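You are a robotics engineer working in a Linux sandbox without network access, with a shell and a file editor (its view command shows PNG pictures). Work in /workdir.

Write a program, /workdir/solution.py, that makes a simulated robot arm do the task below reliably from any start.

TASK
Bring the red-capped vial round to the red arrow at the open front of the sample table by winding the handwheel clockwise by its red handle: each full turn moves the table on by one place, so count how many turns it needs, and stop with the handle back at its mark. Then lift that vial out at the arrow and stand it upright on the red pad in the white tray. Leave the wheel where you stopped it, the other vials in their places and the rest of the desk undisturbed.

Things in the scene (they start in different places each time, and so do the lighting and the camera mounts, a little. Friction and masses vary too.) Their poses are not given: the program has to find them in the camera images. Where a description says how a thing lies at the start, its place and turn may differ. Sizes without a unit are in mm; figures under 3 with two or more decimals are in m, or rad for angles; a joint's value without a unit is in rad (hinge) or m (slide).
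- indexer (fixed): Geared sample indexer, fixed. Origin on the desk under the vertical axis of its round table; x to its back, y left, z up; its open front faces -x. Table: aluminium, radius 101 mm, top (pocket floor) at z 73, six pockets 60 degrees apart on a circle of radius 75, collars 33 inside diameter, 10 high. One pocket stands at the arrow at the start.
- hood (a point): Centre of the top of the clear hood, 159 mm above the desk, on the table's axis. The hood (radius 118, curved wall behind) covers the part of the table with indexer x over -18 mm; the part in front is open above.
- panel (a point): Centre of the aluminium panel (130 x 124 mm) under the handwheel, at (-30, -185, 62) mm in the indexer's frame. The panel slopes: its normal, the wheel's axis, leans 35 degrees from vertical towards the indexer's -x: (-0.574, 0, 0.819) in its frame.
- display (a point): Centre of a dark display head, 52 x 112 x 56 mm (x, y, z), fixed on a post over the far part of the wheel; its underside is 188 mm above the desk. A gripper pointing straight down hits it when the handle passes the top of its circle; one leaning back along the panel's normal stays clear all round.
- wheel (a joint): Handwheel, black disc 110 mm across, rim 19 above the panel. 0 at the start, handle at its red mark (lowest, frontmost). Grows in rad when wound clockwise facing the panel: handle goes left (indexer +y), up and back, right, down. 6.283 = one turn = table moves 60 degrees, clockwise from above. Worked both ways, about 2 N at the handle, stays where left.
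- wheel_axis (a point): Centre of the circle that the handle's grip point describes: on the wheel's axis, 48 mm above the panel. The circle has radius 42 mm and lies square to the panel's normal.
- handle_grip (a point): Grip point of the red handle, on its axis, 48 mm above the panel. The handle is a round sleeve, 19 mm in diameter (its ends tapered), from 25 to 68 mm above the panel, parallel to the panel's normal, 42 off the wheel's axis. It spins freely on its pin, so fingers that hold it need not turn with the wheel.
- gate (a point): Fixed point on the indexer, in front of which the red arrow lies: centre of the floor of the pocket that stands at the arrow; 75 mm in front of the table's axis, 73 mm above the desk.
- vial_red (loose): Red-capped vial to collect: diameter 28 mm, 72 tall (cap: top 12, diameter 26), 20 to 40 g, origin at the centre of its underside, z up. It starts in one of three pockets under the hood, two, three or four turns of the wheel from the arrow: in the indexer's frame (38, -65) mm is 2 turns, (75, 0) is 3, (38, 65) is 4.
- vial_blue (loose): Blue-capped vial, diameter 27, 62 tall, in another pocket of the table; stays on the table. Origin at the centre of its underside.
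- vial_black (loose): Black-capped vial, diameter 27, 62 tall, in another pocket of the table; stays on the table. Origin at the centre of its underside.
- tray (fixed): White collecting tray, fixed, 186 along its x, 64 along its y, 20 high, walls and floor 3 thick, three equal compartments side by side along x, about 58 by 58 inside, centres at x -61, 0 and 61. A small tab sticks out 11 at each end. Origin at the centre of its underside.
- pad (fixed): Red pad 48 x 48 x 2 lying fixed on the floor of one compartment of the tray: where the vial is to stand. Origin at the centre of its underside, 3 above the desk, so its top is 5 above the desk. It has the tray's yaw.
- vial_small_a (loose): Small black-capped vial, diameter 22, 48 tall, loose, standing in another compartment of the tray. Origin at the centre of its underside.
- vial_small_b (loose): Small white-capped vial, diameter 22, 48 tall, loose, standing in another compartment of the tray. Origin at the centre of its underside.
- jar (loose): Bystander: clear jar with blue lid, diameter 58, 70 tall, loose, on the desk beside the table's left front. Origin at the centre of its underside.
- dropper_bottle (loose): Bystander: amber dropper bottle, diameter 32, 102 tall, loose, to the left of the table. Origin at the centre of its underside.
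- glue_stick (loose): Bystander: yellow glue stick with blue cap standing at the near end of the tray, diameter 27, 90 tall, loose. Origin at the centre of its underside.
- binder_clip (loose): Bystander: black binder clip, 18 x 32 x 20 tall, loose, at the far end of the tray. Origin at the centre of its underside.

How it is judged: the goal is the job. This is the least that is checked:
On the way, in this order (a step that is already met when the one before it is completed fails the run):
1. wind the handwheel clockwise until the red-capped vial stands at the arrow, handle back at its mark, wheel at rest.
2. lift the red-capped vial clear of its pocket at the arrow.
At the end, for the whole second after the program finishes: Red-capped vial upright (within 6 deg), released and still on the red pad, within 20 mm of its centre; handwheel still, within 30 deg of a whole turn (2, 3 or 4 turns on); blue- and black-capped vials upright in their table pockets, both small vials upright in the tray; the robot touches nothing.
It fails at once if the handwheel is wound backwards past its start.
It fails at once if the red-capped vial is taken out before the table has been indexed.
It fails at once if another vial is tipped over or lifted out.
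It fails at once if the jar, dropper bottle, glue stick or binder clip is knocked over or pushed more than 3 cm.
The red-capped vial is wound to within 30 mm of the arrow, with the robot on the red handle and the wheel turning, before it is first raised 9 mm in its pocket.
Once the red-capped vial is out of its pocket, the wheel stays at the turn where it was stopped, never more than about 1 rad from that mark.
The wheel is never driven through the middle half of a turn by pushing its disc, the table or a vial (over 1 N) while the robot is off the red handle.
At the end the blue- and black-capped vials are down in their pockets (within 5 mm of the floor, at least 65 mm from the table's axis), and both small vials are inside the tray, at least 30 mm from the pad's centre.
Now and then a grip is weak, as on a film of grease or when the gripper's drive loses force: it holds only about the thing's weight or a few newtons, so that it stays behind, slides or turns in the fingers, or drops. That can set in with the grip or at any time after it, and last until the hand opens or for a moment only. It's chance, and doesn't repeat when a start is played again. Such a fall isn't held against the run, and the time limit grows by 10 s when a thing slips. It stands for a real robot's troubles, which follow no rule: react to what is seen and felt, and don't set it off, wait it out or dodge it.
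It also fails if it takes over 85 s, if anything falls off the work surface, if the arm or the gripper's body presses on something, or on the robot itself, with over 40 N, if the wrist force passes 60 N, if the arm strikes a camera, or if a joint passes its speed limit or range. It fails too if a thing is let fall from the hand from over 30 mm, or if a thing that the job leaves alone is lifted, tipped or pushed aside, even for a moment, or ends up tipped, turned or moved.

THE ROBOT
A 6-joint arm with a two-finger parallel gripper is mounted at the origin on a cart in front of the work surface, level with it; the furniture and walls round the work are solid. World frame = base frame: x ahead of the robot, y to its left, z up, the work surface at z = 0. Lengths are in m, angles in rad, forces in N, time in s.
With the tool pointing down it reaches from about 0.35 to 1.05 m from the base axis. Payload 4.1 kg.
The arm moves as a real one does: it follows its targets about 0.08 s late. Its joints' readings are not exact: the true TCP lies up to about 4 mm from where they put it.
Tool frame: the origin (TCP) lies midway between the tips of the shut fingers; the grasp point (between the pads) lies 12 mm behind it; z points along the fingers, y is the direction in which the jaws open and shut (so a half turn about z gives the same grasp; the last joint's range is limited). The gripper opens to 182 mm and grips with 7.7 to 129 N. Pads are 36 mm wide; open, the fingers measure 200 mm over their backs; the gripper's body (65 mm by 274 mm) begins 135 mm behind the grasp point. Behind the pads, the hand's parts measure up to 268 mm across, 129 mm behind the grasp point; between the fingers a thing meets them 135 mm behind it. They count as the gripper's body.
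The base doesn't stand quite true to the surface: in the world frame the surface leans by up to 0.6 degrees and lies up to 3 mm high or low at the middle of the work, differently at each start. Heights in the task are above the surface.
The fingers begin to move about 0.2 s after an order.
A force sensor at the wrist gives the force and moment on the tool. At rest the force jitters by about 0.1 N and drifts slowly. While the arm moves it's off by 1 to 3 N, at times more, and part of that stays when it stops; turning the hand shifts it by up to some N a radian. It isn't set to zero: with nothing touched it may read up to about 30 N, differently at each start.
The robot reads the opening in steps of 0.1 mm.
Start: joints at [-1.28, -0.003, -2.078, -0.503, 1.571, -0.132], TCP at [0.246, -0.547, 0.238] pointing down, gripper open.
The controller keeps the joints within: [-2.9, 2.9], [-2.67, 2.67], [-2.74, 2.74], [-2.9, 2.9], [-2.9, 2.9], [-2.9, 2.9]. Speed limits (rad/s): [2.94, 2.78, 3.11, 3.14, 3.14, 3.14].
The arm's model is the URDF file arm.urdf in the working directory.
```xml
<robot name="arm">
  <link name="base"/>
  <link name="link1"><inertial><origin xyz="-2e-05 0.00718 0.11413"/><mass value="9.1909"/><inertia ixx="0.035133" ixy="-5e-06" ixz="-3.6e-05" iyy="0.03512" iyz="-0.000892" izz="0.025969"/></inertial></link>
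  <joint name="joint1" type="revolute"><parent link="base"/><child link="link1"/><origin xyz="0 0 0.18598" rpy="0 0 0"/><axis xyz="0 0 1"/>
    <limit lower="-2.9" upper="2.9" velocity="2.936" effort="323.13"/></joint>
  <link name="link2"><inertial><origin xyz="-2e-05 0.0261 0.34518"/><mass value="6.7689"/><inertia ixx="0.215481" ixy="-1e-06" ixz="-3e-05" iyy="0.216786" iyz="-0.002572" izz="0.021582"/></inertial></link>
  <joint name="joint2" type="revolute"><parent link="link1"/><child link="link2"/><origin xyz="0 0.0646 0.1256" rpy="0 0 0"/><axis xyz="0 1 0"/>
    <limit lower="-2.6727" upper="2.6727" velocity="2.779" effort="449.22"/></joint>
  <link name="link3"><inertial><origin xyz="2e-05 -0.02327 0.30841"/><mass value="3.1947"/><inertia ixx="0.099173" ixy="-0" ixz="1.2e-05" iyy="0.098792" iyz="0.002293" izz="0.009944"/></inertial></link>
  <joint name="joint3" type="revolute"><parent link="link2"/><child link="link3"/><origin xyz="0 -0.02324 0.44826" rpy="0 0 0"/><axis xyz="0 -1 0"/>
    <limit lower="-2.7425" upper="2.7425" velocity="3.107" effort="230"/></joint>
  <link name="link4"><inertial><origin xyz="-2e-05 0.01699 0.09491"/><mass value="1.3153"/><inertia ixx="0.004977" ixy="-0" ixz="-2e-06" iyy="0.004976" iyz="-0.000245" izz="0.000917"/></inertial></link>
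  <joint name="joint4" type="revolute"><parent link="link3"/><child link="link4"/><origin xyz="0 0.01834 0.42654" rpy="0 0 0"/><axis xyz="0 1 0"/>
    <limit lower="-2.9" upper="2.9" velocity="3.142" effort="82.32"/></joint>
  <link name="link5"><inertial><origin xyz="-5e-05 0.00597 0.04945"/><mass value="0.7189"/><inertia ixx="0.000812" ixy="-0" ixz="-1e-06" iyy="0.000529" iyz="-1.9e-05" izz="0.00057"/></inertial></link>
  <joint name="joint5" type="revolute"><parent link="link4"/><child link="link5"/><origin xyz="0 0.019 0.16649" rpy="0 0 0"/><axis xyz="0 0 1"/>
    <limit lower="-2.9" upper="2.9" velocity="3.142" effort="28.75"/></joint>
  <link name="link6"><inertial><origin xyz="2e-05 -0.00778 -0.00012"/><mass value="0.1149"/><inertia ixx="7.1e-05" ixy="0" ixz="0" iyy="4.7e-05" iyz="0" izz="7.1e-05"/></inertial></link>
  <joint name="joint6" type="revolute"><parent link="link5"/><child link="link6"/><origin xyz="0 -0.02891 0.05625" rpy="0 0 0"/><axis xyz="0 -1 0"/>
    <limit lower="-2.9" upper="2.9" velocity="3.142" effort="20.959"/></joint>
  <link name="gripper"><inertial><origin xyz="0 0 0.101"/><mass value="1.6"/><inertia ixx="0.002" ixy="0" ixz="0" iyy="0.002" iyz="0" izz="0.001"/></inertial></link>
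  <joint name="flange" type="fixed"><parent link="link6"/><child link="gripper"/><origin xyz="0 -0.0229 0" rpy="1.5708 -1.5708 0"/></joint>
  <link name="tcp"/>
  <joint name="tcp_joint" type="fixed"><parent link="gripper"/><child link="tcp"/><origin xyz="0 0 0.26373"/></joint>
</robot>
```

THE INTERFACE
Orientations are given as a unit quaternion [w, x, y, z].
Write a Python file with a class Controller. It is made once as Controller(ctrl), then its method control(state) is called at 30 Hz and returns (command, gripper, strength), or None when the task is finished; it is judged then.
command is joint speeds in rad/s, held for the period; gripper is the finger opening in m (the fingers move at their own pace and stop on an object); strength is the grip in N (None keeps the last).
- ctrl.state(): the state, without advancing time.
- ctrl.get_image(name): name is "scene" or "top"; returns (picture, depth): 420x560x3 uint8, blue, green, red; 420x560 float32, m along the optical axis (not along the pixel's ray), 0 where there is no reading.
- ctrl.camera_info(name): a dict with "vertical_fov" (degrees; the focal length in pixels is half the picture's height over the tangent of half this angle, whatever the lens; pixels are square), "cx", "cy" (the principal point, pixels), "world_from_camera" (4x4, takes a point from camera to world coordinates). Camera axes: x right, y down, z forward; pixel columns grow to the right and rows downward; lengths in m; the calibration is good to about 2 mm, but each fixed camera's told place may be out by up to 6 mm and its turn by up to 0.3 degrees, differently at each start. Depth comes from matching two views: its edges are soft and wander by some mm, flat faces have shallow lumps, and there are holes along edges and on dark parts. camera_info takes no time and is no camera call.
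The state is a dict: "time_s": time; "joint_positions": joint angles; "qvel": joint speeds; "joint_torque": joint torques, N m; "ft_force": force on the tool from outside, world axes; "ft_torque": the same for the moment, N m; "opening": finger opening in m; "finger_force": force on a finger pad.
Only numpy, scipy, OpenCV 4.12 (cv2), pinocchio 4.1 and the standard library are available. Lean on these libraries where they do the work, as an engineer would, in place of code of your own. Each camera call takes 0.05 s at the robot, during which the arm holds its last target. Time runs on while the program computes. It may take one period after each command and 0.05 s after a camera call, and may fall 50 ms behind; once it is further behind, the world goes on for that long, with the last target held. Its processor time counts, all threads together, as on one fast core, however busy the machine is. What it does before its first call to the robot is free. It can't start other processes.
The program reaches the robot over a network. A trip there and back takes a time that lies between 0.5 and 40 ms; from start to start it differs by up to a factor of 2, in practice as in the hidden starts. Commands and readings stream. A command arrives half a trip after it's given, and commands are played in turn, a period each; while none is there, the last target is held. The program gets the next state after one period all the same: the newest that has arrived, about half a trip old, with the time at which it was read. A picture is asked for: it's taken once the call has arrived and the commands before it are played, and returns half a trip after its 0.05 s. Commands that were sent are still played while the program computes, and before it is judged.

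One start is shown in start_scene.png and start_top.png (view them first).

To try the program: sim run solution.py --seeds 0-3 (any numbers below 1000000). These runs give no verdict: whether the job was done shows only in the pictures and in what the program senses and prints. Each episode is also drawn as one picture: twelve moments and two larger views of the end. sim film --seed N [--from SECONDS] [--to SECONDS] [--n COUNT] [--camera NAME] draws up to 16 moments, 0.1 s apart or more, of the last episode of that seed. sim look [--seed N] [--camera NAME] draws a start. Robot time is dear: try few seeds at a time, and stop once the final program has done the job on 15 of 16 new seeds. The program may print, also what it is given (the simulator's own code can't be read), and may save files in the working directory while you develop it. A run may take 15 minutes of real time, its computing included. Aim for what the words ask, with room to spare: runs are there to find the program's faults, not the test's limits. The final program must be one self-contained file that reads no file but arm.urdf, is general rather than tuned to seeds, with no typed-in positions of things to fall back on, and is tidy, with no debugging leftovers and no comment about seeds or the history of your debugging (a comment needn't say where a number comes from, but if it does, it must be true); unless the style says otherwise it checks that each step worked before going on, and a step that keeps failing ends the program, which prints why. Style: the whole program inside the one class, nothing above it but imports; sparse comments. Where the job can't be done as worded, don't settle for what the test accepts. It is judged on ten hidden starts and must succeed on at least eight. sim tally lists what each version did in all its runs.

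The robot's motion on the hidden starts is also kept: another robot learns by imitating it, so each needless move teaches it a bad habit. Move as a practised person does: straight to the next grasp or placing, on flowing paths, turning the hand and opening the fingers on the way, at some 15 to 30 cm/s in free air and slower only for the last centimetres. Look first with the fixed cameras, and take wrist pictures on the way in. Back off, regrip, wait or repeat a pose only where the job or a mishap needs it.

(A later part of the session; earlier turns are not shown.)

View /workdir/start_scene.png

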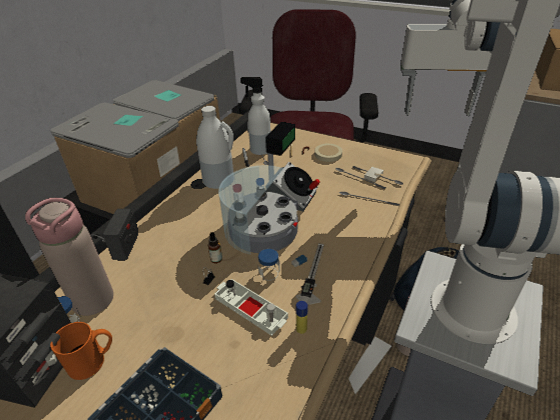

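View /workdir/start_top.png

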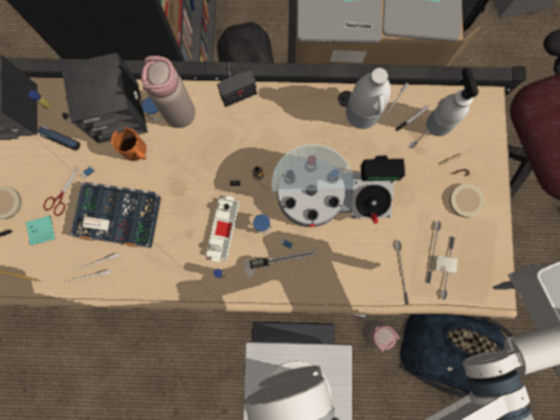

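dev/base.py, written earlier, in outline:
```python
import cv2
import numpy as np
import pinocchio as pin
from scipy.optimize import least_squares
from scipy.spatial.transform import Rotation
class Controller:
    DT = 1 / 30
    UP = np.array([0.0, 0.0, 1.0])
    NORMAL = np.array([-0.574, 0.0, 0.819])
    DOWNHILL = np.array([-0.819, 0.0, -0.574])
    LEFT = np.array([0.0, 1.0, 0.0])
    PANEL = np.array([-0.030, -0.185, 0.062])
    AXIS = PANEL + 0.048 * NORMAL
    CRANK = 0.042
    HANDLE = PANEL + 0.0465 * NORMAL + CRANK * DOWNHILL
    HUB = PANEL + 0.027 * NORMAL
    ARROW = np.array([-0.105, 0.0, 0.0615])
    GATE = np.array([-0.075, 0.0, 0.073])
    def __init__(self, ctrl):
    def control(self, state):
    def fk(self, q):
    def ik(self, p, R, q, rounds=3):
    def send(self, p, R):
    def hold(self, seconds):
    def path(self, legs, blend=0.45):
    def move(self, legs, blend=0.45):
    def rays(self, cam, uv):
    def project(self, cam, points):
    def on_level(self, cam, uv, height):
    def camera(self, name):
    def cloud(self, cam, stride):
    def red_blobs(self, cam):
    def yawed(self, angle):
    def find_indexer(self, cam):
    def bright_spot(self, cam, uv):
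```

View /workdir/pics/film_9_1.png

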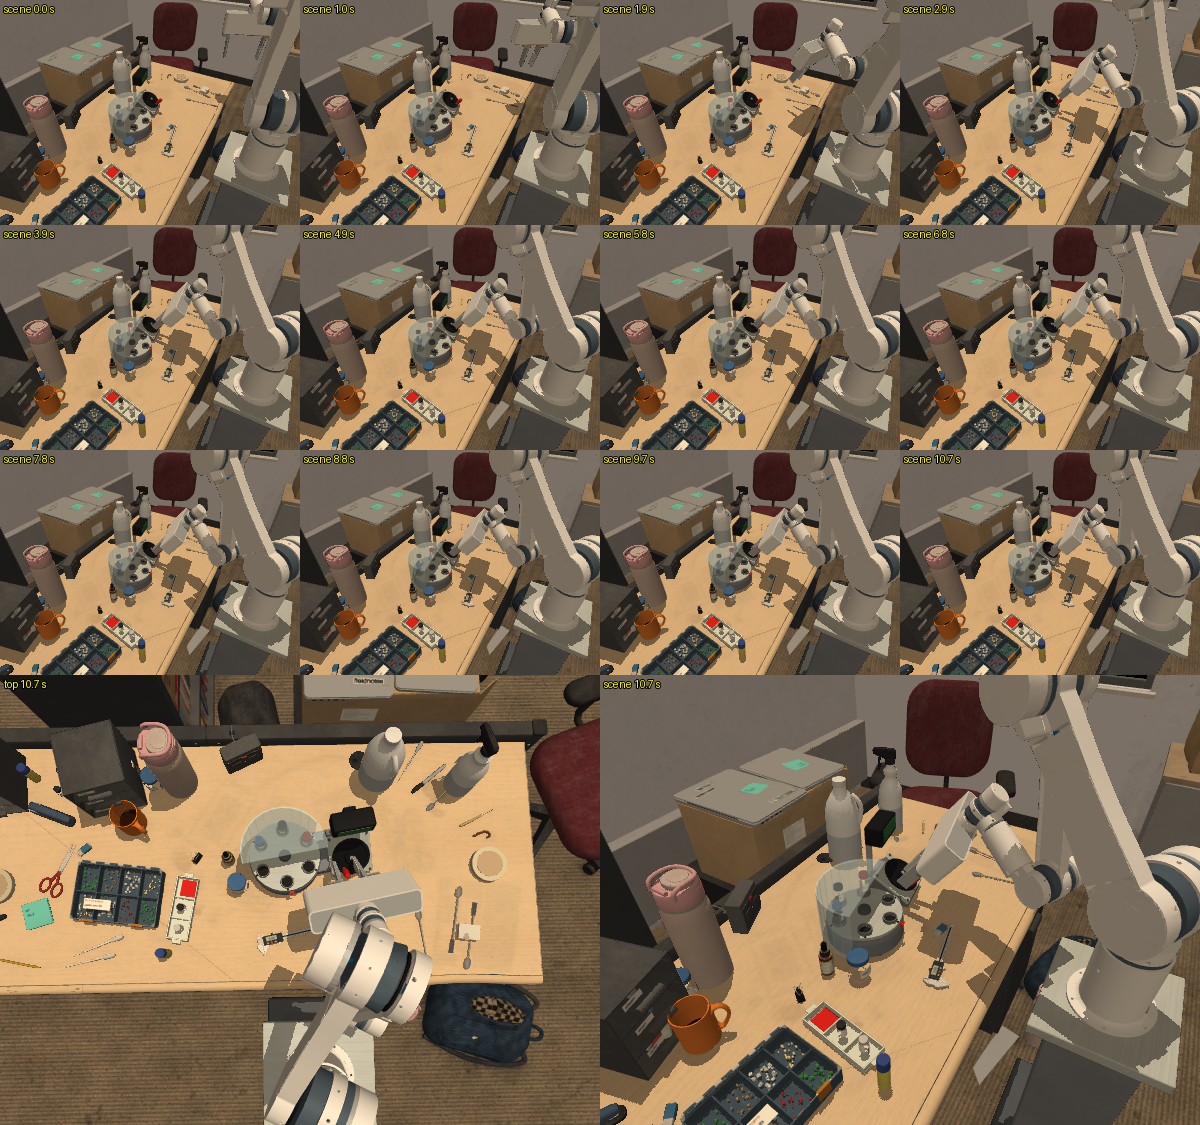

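```bash
cd /workdir; python3 - <<'E'
import pickle,numpy as np
np.set_printoptions(precision=4,suppress=True,linewidth=200,floatmode='fixed')
D=pickle.load(open('data/e1_622.pkl','rb'));L=D['log']
for i in list(range(0,110,3))+[150,170,185,200]:
    s=L[i];print(i,'%.2f'%s['time_s'],s['qc'],s['joint_positions']-s['qc'],s['joint_positions']-L[max(i-3,0)]['qc'],s['joint_torque'].round(0)[:3])
E
```

```text
0 0.00 [-1.2795 -0.0029 -2.0784 -0.5032  1.5708 -0.1315] [0.0000 0.0000 0.0000 0.0000 0.0000 0.0000] [0.0000 0.0000 0.0000 0.0000 0.0000 0.0000] [  0.0000 -40.0000  29.0000]
3 0.34 [-1.2788 -0.0043 -2.0806 -0.5049  1.5716 -0.1331] [-0.0007  0.0013  0.0022  0.0017 -0.0008  0.0015] [-0.0000 -0.0000 -0.0000 -0.0000 -0.0000 -0.0000] [  2.0000 -49.0000  25.0000]
6 0.44 [-1.2739 -0.0136 -2.0962 -0.5168  1.5775 -0.1441] [-0.0056  0.0093  0.0170  0.0130 -0.0067  0.0115] [-0.0007 -0.0000  0.0014  0.0010 -0.0008  0.0004] [ 26.0000 -76.0000  -6.0000]
9 0.54 [-1.2617 -0.0360 -2.1340 -0.5460  1.5921 -0.1711] [-0.0151  0.0201  0.0365  0.0237 -0.0151  0.0210] [-0.0028 -0.0023 -0.0013 -0.0055 -0.0005 -0.0060] [ 49.0000 -89.0000 -17.0000]
12 0.64 [-1.2432 -0.0673 -2.1874 -0.5879  1.6137 -0.2096] [-0.0205  0.0258  0.0459  0.0323 -0.0193  0.0286] [-0.0020 -0.0054 -0.0074 -0.0096  0.0024 -0.0099] [ 45.0000 -77.0000  -9.0000]
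15 0.74 [-1.2223 -0.0991 -2.2430 -0.6329  1.6376 -0.2503] [-0.0219  0.0243  0.0451  0.0345 -0.0206  0.0300] [-0.0010 -0.0075 -0.0105 -0.0104  0.0033 -0.0107] [ 40.0000 -57.0000  -0.0000]
18 0.84 [-1.2005 -0.1284 -2.2964 -0.6776  1.6618 -0.2897] [-0.0221  0.0207  0.0420  0.0345 -0.0208  0.0292] [-0.0002 -0.0087 -0.0114 -0.0102  0.0034 -0.0102] [ 39.0000 -48.0000   2.0000]
21 0.94 [-1.1775 -0.1549 -2.3475 -0.7226  1.6862 -0.3277] [-0.0227  0.0179  0.0401  0.0347 -0.0210  0.0282] [ 0.0002 -0.0086 -0.0110 -0.0102  0.0034 -0.0098] [ 39.0000 -46.0000   2.0000]
24 1.04 [-1.1535 -0.1782 -2.3963 -0.7683  1.7106 -0.3642] [-0.0235  0.0154  0.0385  0.0353 -0.0210  0.0272] [ 0.0006 -0.0079 -0.0104 -0.0105  0.0034 -0.0093] [ 40.0000 -43.0000   2.0000]
27 1.14 [-1.1282 -0.1977 -2.4429 -0.8154  1.7350 -0.3992] [-0.0245  0.0124  0.0368  0.0363 -0.0210  0.0261] [ 0.0008 -0.0071 -0.0098 -0.0108  0.0034 -0.0089] [ 40.0000 -39.0000   2.0000]
30 1.24 [-1.1015 -0.2128 -2.4873 -0.8646  1.7592 -0.4326] [-0.0255  0.0090  0.0352  0.0379 -0.0209  0.0250] [ 0.0011 -0.0062 -0.0092 -0.0113  0.0034 -0.0084] [ 41.0000 -35.0000   2.0000]
33 1.34 [-1.0735 -0.2228 -2.5295 -0.9168  1.7831 -0.4643] [-0.0267  0.0049  0.0335  0.0400 -0.0207  0.0238] [ 0.0014 -0.0051 -0.0087 -0.0122  0.0032 -0.0079] [ 42.0000 -30.0000   2.0000]
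36 1.44 [-1.0439 -0.2268 -2.5694 -0.9729  1.8066 -0.4944] [-0.0278  0.0001  0.0318  0.0429 -0.0204  0.0226] [ 0.0018 -0.0038 -0.0081 -0.0132  0.0031 -0.0074] [ 42.0000 -25.0000   2.0000]
39 1.54 [-1.0128 -0.2236 -2.6069 -1.0339  1.8296 -0.5227] [-0.0290 -0.0055  0.0299  0.0465 -0.0200  0.0214] [ 0.0021 -0.0024 -0.0076 -0.0146  0.0029 -0.0069] [ 43.0000 -15.0000   2.0000]
42 1.64 [-0.9801 -0.2122 -2.6418 -1.1010  1.8519 -0.5492] [-0.0303 -0.0162  0.0279  0.0509 -0.0196  0.0201] [ 0.0024 -0.0047 -0.0070 -0.0162  0.0027 -0.0065] [43.0000 36.0000  2.0000]
45 1.74 [-0.9458 -0.1911 -2.6739 -1.1753  1.8734 -0.5741] [-0.0315 -0.0266  0.0258  0.0559 -0.0190  0.0189] [ 0.0028 -0.0056 -0.0062 -0.0184  0.0026 -0.0059] [44.0000 43.0000  1.0000]
48 1.84 [-0.9099 -0.1593 -2.7027 -1.2577  1.8941 -0.5974] [-0.0328 -0.0353  0.0234  0.0619 -0.0184  0.0178] [ 0.0031 -0.0034 -0.0055 -0.0205  0.0023 -0.0055] [44.0000 44.0000  1.0000]
51 1.94 [-0.8725 -0.1157 -2.7279 -1.3487  1.9137 -0.6191] [-0.0339 -0.0442  0.0205  0.0681 -0.0177  0.0167] [ 0.0035 -0.0006 -0.0047 -0.0229  0.0020 -0.0051] [45.0000 48.0000  1.0000]
54 2.04 [-0.8337 -0.0599 -2.7488 -1.4483  1.9323 -0.6394] [-0.0350 -0.0534  0.0173  0.0742 -0.0169  0.0157] [ 0.0038  0.0024 -0.0037 -0.0254  0.0017 -0.0046] [45.0000 52.0000  4.0000]
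57 2.14 [-0.7937  0.0077 -2.7649 -1.5552  1.9498 -0.6586] [-0.0359 -0.0622  0.0223  0.0800 -0.0163  0.0149] [ 0.0042  0.0054  0.0062 -0.0269  0.0012 -0.0043] [46.0000 53.0000  6.0000]
60 2.24 [-0.7526  0.0853 -2.7755 -1.6672  1.9662 -0.6769] [-0.0367 -0.0694  0.0328  0.0826 -0.0153  0.0143] [ 0.0044  0.0082  0.0222 -0.0293  0.0011 -0.0040] [46.0000 52.0000  6.0000]
63 2.34 [-0.7107  0.1701 -2.7800 -1.7805  1.9814 -0.6944] [-0.0373 -0.0741  0.0373  0.0835 -0.0144  0.0137] [ 0.0046  0.0106  0.0328 -0.0298  0.0008 -0.0039] [46.0000 46.0000  4.0000]
66 2.44 [-0.6707  0.2583 -2.7770 -1.8884  1.9936 -0.7083] [-0.0356 -0.0757  0.0344  0.0792 -0.0119  0.0108] [ 0.0044  0.0125  0.0373 -0.0287  0.0002 -0.0031] [43.0000 37.0000  7.0000]
69 2.54 [-0.6381  0.3453 -2.7655 -1.9813  1.9987 -0.7118] [-0.0291 -0.0735  0.0232  0.0682 -0.0066  0.0032] [ 0.0034  0.0134  0.0347 -0.0247 -0.0015 -0.0003] [33.0000 24.0000 33.0000]
72 2.64 [-0.6153  0.4266 -2.7469 -2.0549  1.9961 -0.7031] [-0.0210 -0.0681  0.0129  0.0547 -0.0011 -0.0068] [ 0.0018  0.0133  0.0316 -0.0190 -0.0036  0.0018] [28.0000 11.0000 38.0000]
75 2.74 [-0.5982  0.5008 -2.7241 -2.1135  1.9895 -0.6880] [-0.0167 -0.0618  0.0102  0.0441  0.0055 -0.0153] [ 0.0004  0.0123  0.0330 -0.0144 -0.0011 -0.0003] [31.0000  4.0000 31.0000]
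78 2.84 [-0.5825  0.5678 -2.6994 -2.1619  1.9825 -0.6727] [-0.0161 -0.0561  0.0097  0.0368  0.0123 -0.0155] [-0.0004  0.0108  0.0344 -0.0116  0.0053 -0.0002] [35.0000  0.0000 27.0000]
81 2.94 [-0.5687  0.6239 -2.6754 -2.1993  1.9763 -0.6593] [-0.0150 -0.0475  0.0108  0.0289  0.0115 -0.0142] [-0.0012  0.0086  0.0348 -0.0086  0.0053 -0.0007] [ 34.0000 -12.0000  25.0000]
84 3.04 [-0.5580  0.6653 -2.6556 -2.2250  1.9714 -0.6489] [-0.0126 -0.0355  0.0145  0.0207  0.0105 -0.0119] [-0.0019  0.0059  0.0343 -0.0050  0.0057 -0.0016] [ 31.0000 -27.0000  21.0000]
87 3.14 [-0.5502  0.6950 -2.6402 -2.2422  1.9678 -0.6413] [-0.0103 -0.0266  0.0180  0.0149  0.0096 -0.0101] [-0.0024  0.0031  0.0334 -0.0024  0.0060 -0.0025] [ 30.0000 -26.0000  20.0000]
90 3.24 [-0.5435  0.7197 -2.6266 -2.2558  1.9647 -0.6349] [-0.0093 -0.0238  0.0197  0.0116  0.0079 -0.0082] [-0.0026  0.0009  0.0333 -0.0019  0.0048 -0.0017] [33.0000 -8.0000 24.0000]
93 3.34 [-0.5376  0.7408 -2.6144 -2.2668  1.9620 -0.6293] [-0.0073 -0.0204  0.0236  0.0086  0.0055 -0.0062] [-0.0015  0.0007  0.0358 -0.0024  0.0028 -0.0006] [32.0000 -9.0000 21.0000]
96 3.44 [-0.5339  0.7542 -2.6063 -2.2735  1.9603 -0.6257] [-0.0042 -0.0120  0.0297  0.0050  0.0034 -0.0039] [-0.0005  0.0015  0.0378 -0.0017  0.0017 -0.0003] [ 29.0000 -26.0000  17.0000]
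99 3.54 [-0.5324  0.7592 -2.6032 -2.2760  1.9596 -0.6243] [-0.0013 -0.0034  0.0349  0.0019  0.0018 -0.0019] [ 0.0001  0.0015  0.0379 -0.0006  0.0012 -0.0005] [ 28.0000 -33.0000  16.0000]
102 3.64 [-0.5323  0.7598 -2.6028 -2.2763  1.9595 -0.6242] [-0.0000 -0.0003  0.0369  0.0002  0.0009 -0.0007] [ 0.0001  0.0003  0.0372 -0.0001  0.0008 -0.0006] [ 28.0000 -24.0000  18.0000]
105 3.74 [-0.5323  0.7598 -2.6028 -2.2763  1.9595 -0.6242] [ 0.0001 -0.0003  0.0369 -0.0002  0.0006 -0.0004] [ 0.0001 -0.0003  0.0369 -0.0002  0.0006 -0.0004] [ 29.0000 -26.0000  19.0000]
108 3.84 [-0.5323  0.7598 -2.6028 -2.2763  1.9595 -0.6242] [ 0.0001 -0.0002  0.0369 -0.0003  0.0004 -0.0003] [ 0.0001 -0.0002  0.0369 -0.0003  0.0004 -0.0003] [ 29.0000 -27.0000  19.0000]
150 5.24 [-0.5323  0.7598 -2.6028 -2.2763  1.9595 -0.6242] [ 0.0001 -0.0003  0.0384 -0.0003  0.0002 -0.0001] [ 0.0001 -0.0003  0.0384 -0.0003  0.0002 -0.0001] [ 27.0000 -32.0000  19.0000]
170 5.91 [-0.5336  0.7626 -2.6041 -2.2798  1.9602 -0.6254] [ 0.0014 -0.0014  0.0396 -0.0000 -0.0006  0.0012] [ 0.0014 -0.0014  0.0396 -0.0000 -0.0006  0.0012] [ 14.0000 -17.0000   7.0000]
185 6.41 [-0.5310  0.7570 -2.6016 -2.2727  1.9589 -0.6229] [-0.0012  0.0036  0.0372 -0.0057  0.0006 -0.0013] [-0.0012  0.0036  0.0372 -0.0057  0.0006 -0.0013] [ 25.0000 -65.0000   9.0000]
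200 6.91 [-0.5323  0.7598 -2.6028 -2.2763  1.9595 -0.6242] [ 0.0001 -0.0020  0.0384  0.0022 -0.0003  0.0011] [ 0.0001 -0.0020  0.0384  0.0022 -0.0003  0.0011] [ 25.0000 -45.0000   4.0000]
```

```bash
cd /workdir; cat > dev/k.py <<'E'
import sys;sys.path.insert(0,'dev')
from base import *
np.set_printoptions(precision=2,suppress=True,linewidth=200)
class C(Controller):
    def job(s): yield
c=C(None);q0=np.array([-1.28,-.003,-2.078,-.503,1.571,-.132])
def tool(yaw,t): return c.yawed(yaw)@pin.exp3(np.array([0,-t,0]))@np.diag([1.,-1,-1])
for tilt in (35,25,20,15):
  for ox,oy,yaw in ((.63,-.1,-12),(.575,.085,2),(.56,.12,-12),(.56,.12,12),(.56,-.12,-12),(.54,.1,0)):
    F=c.yawed(np.radians(yaw));R=tool(np.radians(yaw),np.radians(tilt));o=np.array([ox,oy,0])
    c.p,c.R=c.fk(q0);q=q0;g=o+F@(c.AXIS+.042*c.DOWNHILL)+.012*R[:,2]
    qs=[]
    for p,Rr in c.path([(g-.06*R[:,2],R,.25),(g,R,.1)]): q=c.ik(p,Rr,q);qs.append(q)
    qa=np.array(qs);qs=[];w=[]
    for th in np.linspace(0,6.28,30):
        q=c.ik(o+F@(c.AXIS+.042*(np.cos(th)*c.DOWNHILL+np.sin(th)*c.LEFT))+.012*R[:,2],R,q,5);qs.append(q);w.append(c.data.oMi[4].translation.copy())
    qs=np.array(qs);w=np.array(w)
    print(tilt,ox,oy,yaw,'transit q3',qa[:,2].min().round(2),'crank',qs.min(0),qs.max(0),'j4 r',np.hypot(w[:,0],w[:,1]).min().round(3),'z',w[:,2].min().round(3))
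E
python3 dev/k.py
```

```text
35 0.63 -0.1 -12 transit q3 -2.75 crank [-0.84  0.59 -2.63 -2.41  1.82 -0.54] [-0.66  0.81 -2.5  -2.07  1.92 -0.37] j4 r 0.207 z 0.213
35 0.575 0.085 2 transit q3 -2.92 crank [-0.63  0.6  -2.77 -2.7   1.82 -0.57] [-0.4   0.96 -2.66 -2.23  1.93 -0.37] j4 r 0.143 z 0.214
35 0.56 0.12 -12 transit q3 -3.09 crank [-0.46  0.76 -2.86 -3.24  1.55 -0.21] [-0.17  1.36 -2.79 -2.59  1.71  0.03] j4 r 0.088 z 0.199
35 0.56 0.12 12 transit q3 -2.88 crank [-0.59  0.56 -2.75 -2.53  1.9  -0.7 ] [-0.39  0.86 -2.62 -2.11  2.   -0.51] j4 r 0.157 z 0.224
35 0.56 -0.12 -12 transit q3 -2.86 crank [-1.01  0.56 -2.75 -2.52  1.9  -0.71] [-0.81  0.86 -2.62 -2.1   2.   -0.51] j4 r 0.158 z 0.225
35 0.54 0.1 0 transit q3 -3.03 crank [-0.65  0.66 -2.85 -3.01  1.79 -0.55] [-0.39  1.19 -2.76 -2.4   1.92 -0.32] j4 r 0.102 z 0.212
25 0.63 -0.1 -12 transit q3 -2.66 crank [-0.79  0.4  -2.61 -1.97  1.74 -0.53] [-0.61  0.54 -2.45 -1.67  1.8  -0.37] j4 r 0.236 z 0.269
25 0.575 0.085 2 transit q3 -2.83 crank [-0.56  0.34 -2.76 -2.16  1.73 -0.55] [-0.35  0.58 -2.61 -1.77  1.81 -0.36] j4 r 0.171 z 0.269
25 0.56 0.12 -12 transit q3 -3.0 crank [-0.43  0.35 -2.9  -2.6   1.56 -0.2 ] [-0.17  0.84 -2.77 -1.98  1.66  0.03] j4 r 0.111 z 0.259
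25 0.56 0.12 12 transit q3 -2.78 crank [-0.51  0.34 -2.73 -2.04  1.79 -0.67] [-0.32  0.52 -2.57 -1.7   1.85 -0.49] j4 r 0.186 z 0.276
25 0.56 -0.12 -12 transit q3 -2.77 crank [-0.93  0.34 -2.73 -2.03  1.79 -0.68] [-0.75  0.52 -2.56 -1.7   1.85 -0.5 ] j4 r 0.187 z 0.276
25 0.54 0.1 0 transit q3 -2.94 crank [-0.57  0.32 -2.87 -2.37  1.71 -0.52] [-0.34  0.68 -2.72 -1.86  1.8  -0.31] j4 r 0.129 z 0.268
20 0.63 -0.1 -12 transit q3 -2.6 crank [-0.76  0.34 -2.57 -1.75  1.7  -0.52] [-0.59  0.44 -2.4  -1.49  1.75 -0.36] j4 r 0.253 z 0.295
20 0.575 0.085 2 transit q3 -2.76 crank [-0.52  0.26 -2.73 -1.89  1.69 -0.53] [-0.33  0.42 -2.56 -1.56  1.75 -0.35] j4 r 0.188 z 0.295
20 0.56 0.12 -12 transit q3 -2.93 crank [-0.41  0.2  -2.89 -2.2   1.56 -0.19] [-0.18  0.54 -2.72 -1.7   1.64  0.03] j4 r 0.126 z 0.287
20 0.56 0.12 12 transit q3 -2.72 crank [-0.48  0.26 -2.7  -1.8   1.74 -0.65] [-0.3   0.39 -2.52 -1.51  1.79 -0.48] j4 r 0.203 z 0.3
20 0.56 -0.12 -12 transit q3 -2.71 crank [-0.9   0.26 -2.69 -1.8   1.74 -0.66] [-0.72  0.39 -2.52 -1.51  1.79 -0.48] j4 r 0.204 z 0.3
20 0.54 0.1 0 transit q3 -2.87 crank [-0.53  0.2  -2.84 -2.03  1.68 -0.51] [-0.32  0.45 -2.67 -1.62  1.75 -0.3 ] j4 r 0.146 z 0.293
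15 0.63 -0.1 -12 transit q3 -2.54 crank [-0.73  0.29 -2.53 -1.55  1.66 -0.51] [-0.58  0.36 -2.34 -1.31  1.7  -0.35] j4 r 0.272 z 0.319
15 0.575 0.085 2 transit q3 -2.69 crank [-0.49  0.19 -2.69 -1.65  1.66 -0.51] [-0.31  0.3  -2.5  -1.37  1.7  -0.34] j4 r 0.208 z 0.319
15 0.56 0.12 -12 transit q3 -2.85 crank [-0.4   0.1  -2.84 -1.84  1.56 -0.18] [-0.18  0.3  -2.66 -1.46  1.62  0.03] j4 r 0.144 z 0.313
15 0.56 0.12 12 transit q3 -2.65 crank [-0.44  0.2  -2.65 -1.59  1.69 -0.63] [-0.27  0.3  -2.46 -1.33  1.73 -0.47] j4 r 0.222 z 0.323
15 0.56 -0.12 -12 transit q3 -2.65 crank [-0.86  0.2  -2.65 -1.59  1.69 -0.64] [-0.69  0.3  -2.46 -1.33  1.73 -0.47] j4 r 0.223 z 0.323
15 0.54 0.1 0 transit q3 -2.8 crank [-0.5   0.12 -2.79 -1.74  1.65 -0.49] [-0.3   0.27 -2.61 -1.41  1.7  -0.29] j4 r 0.165 z 0.318
```

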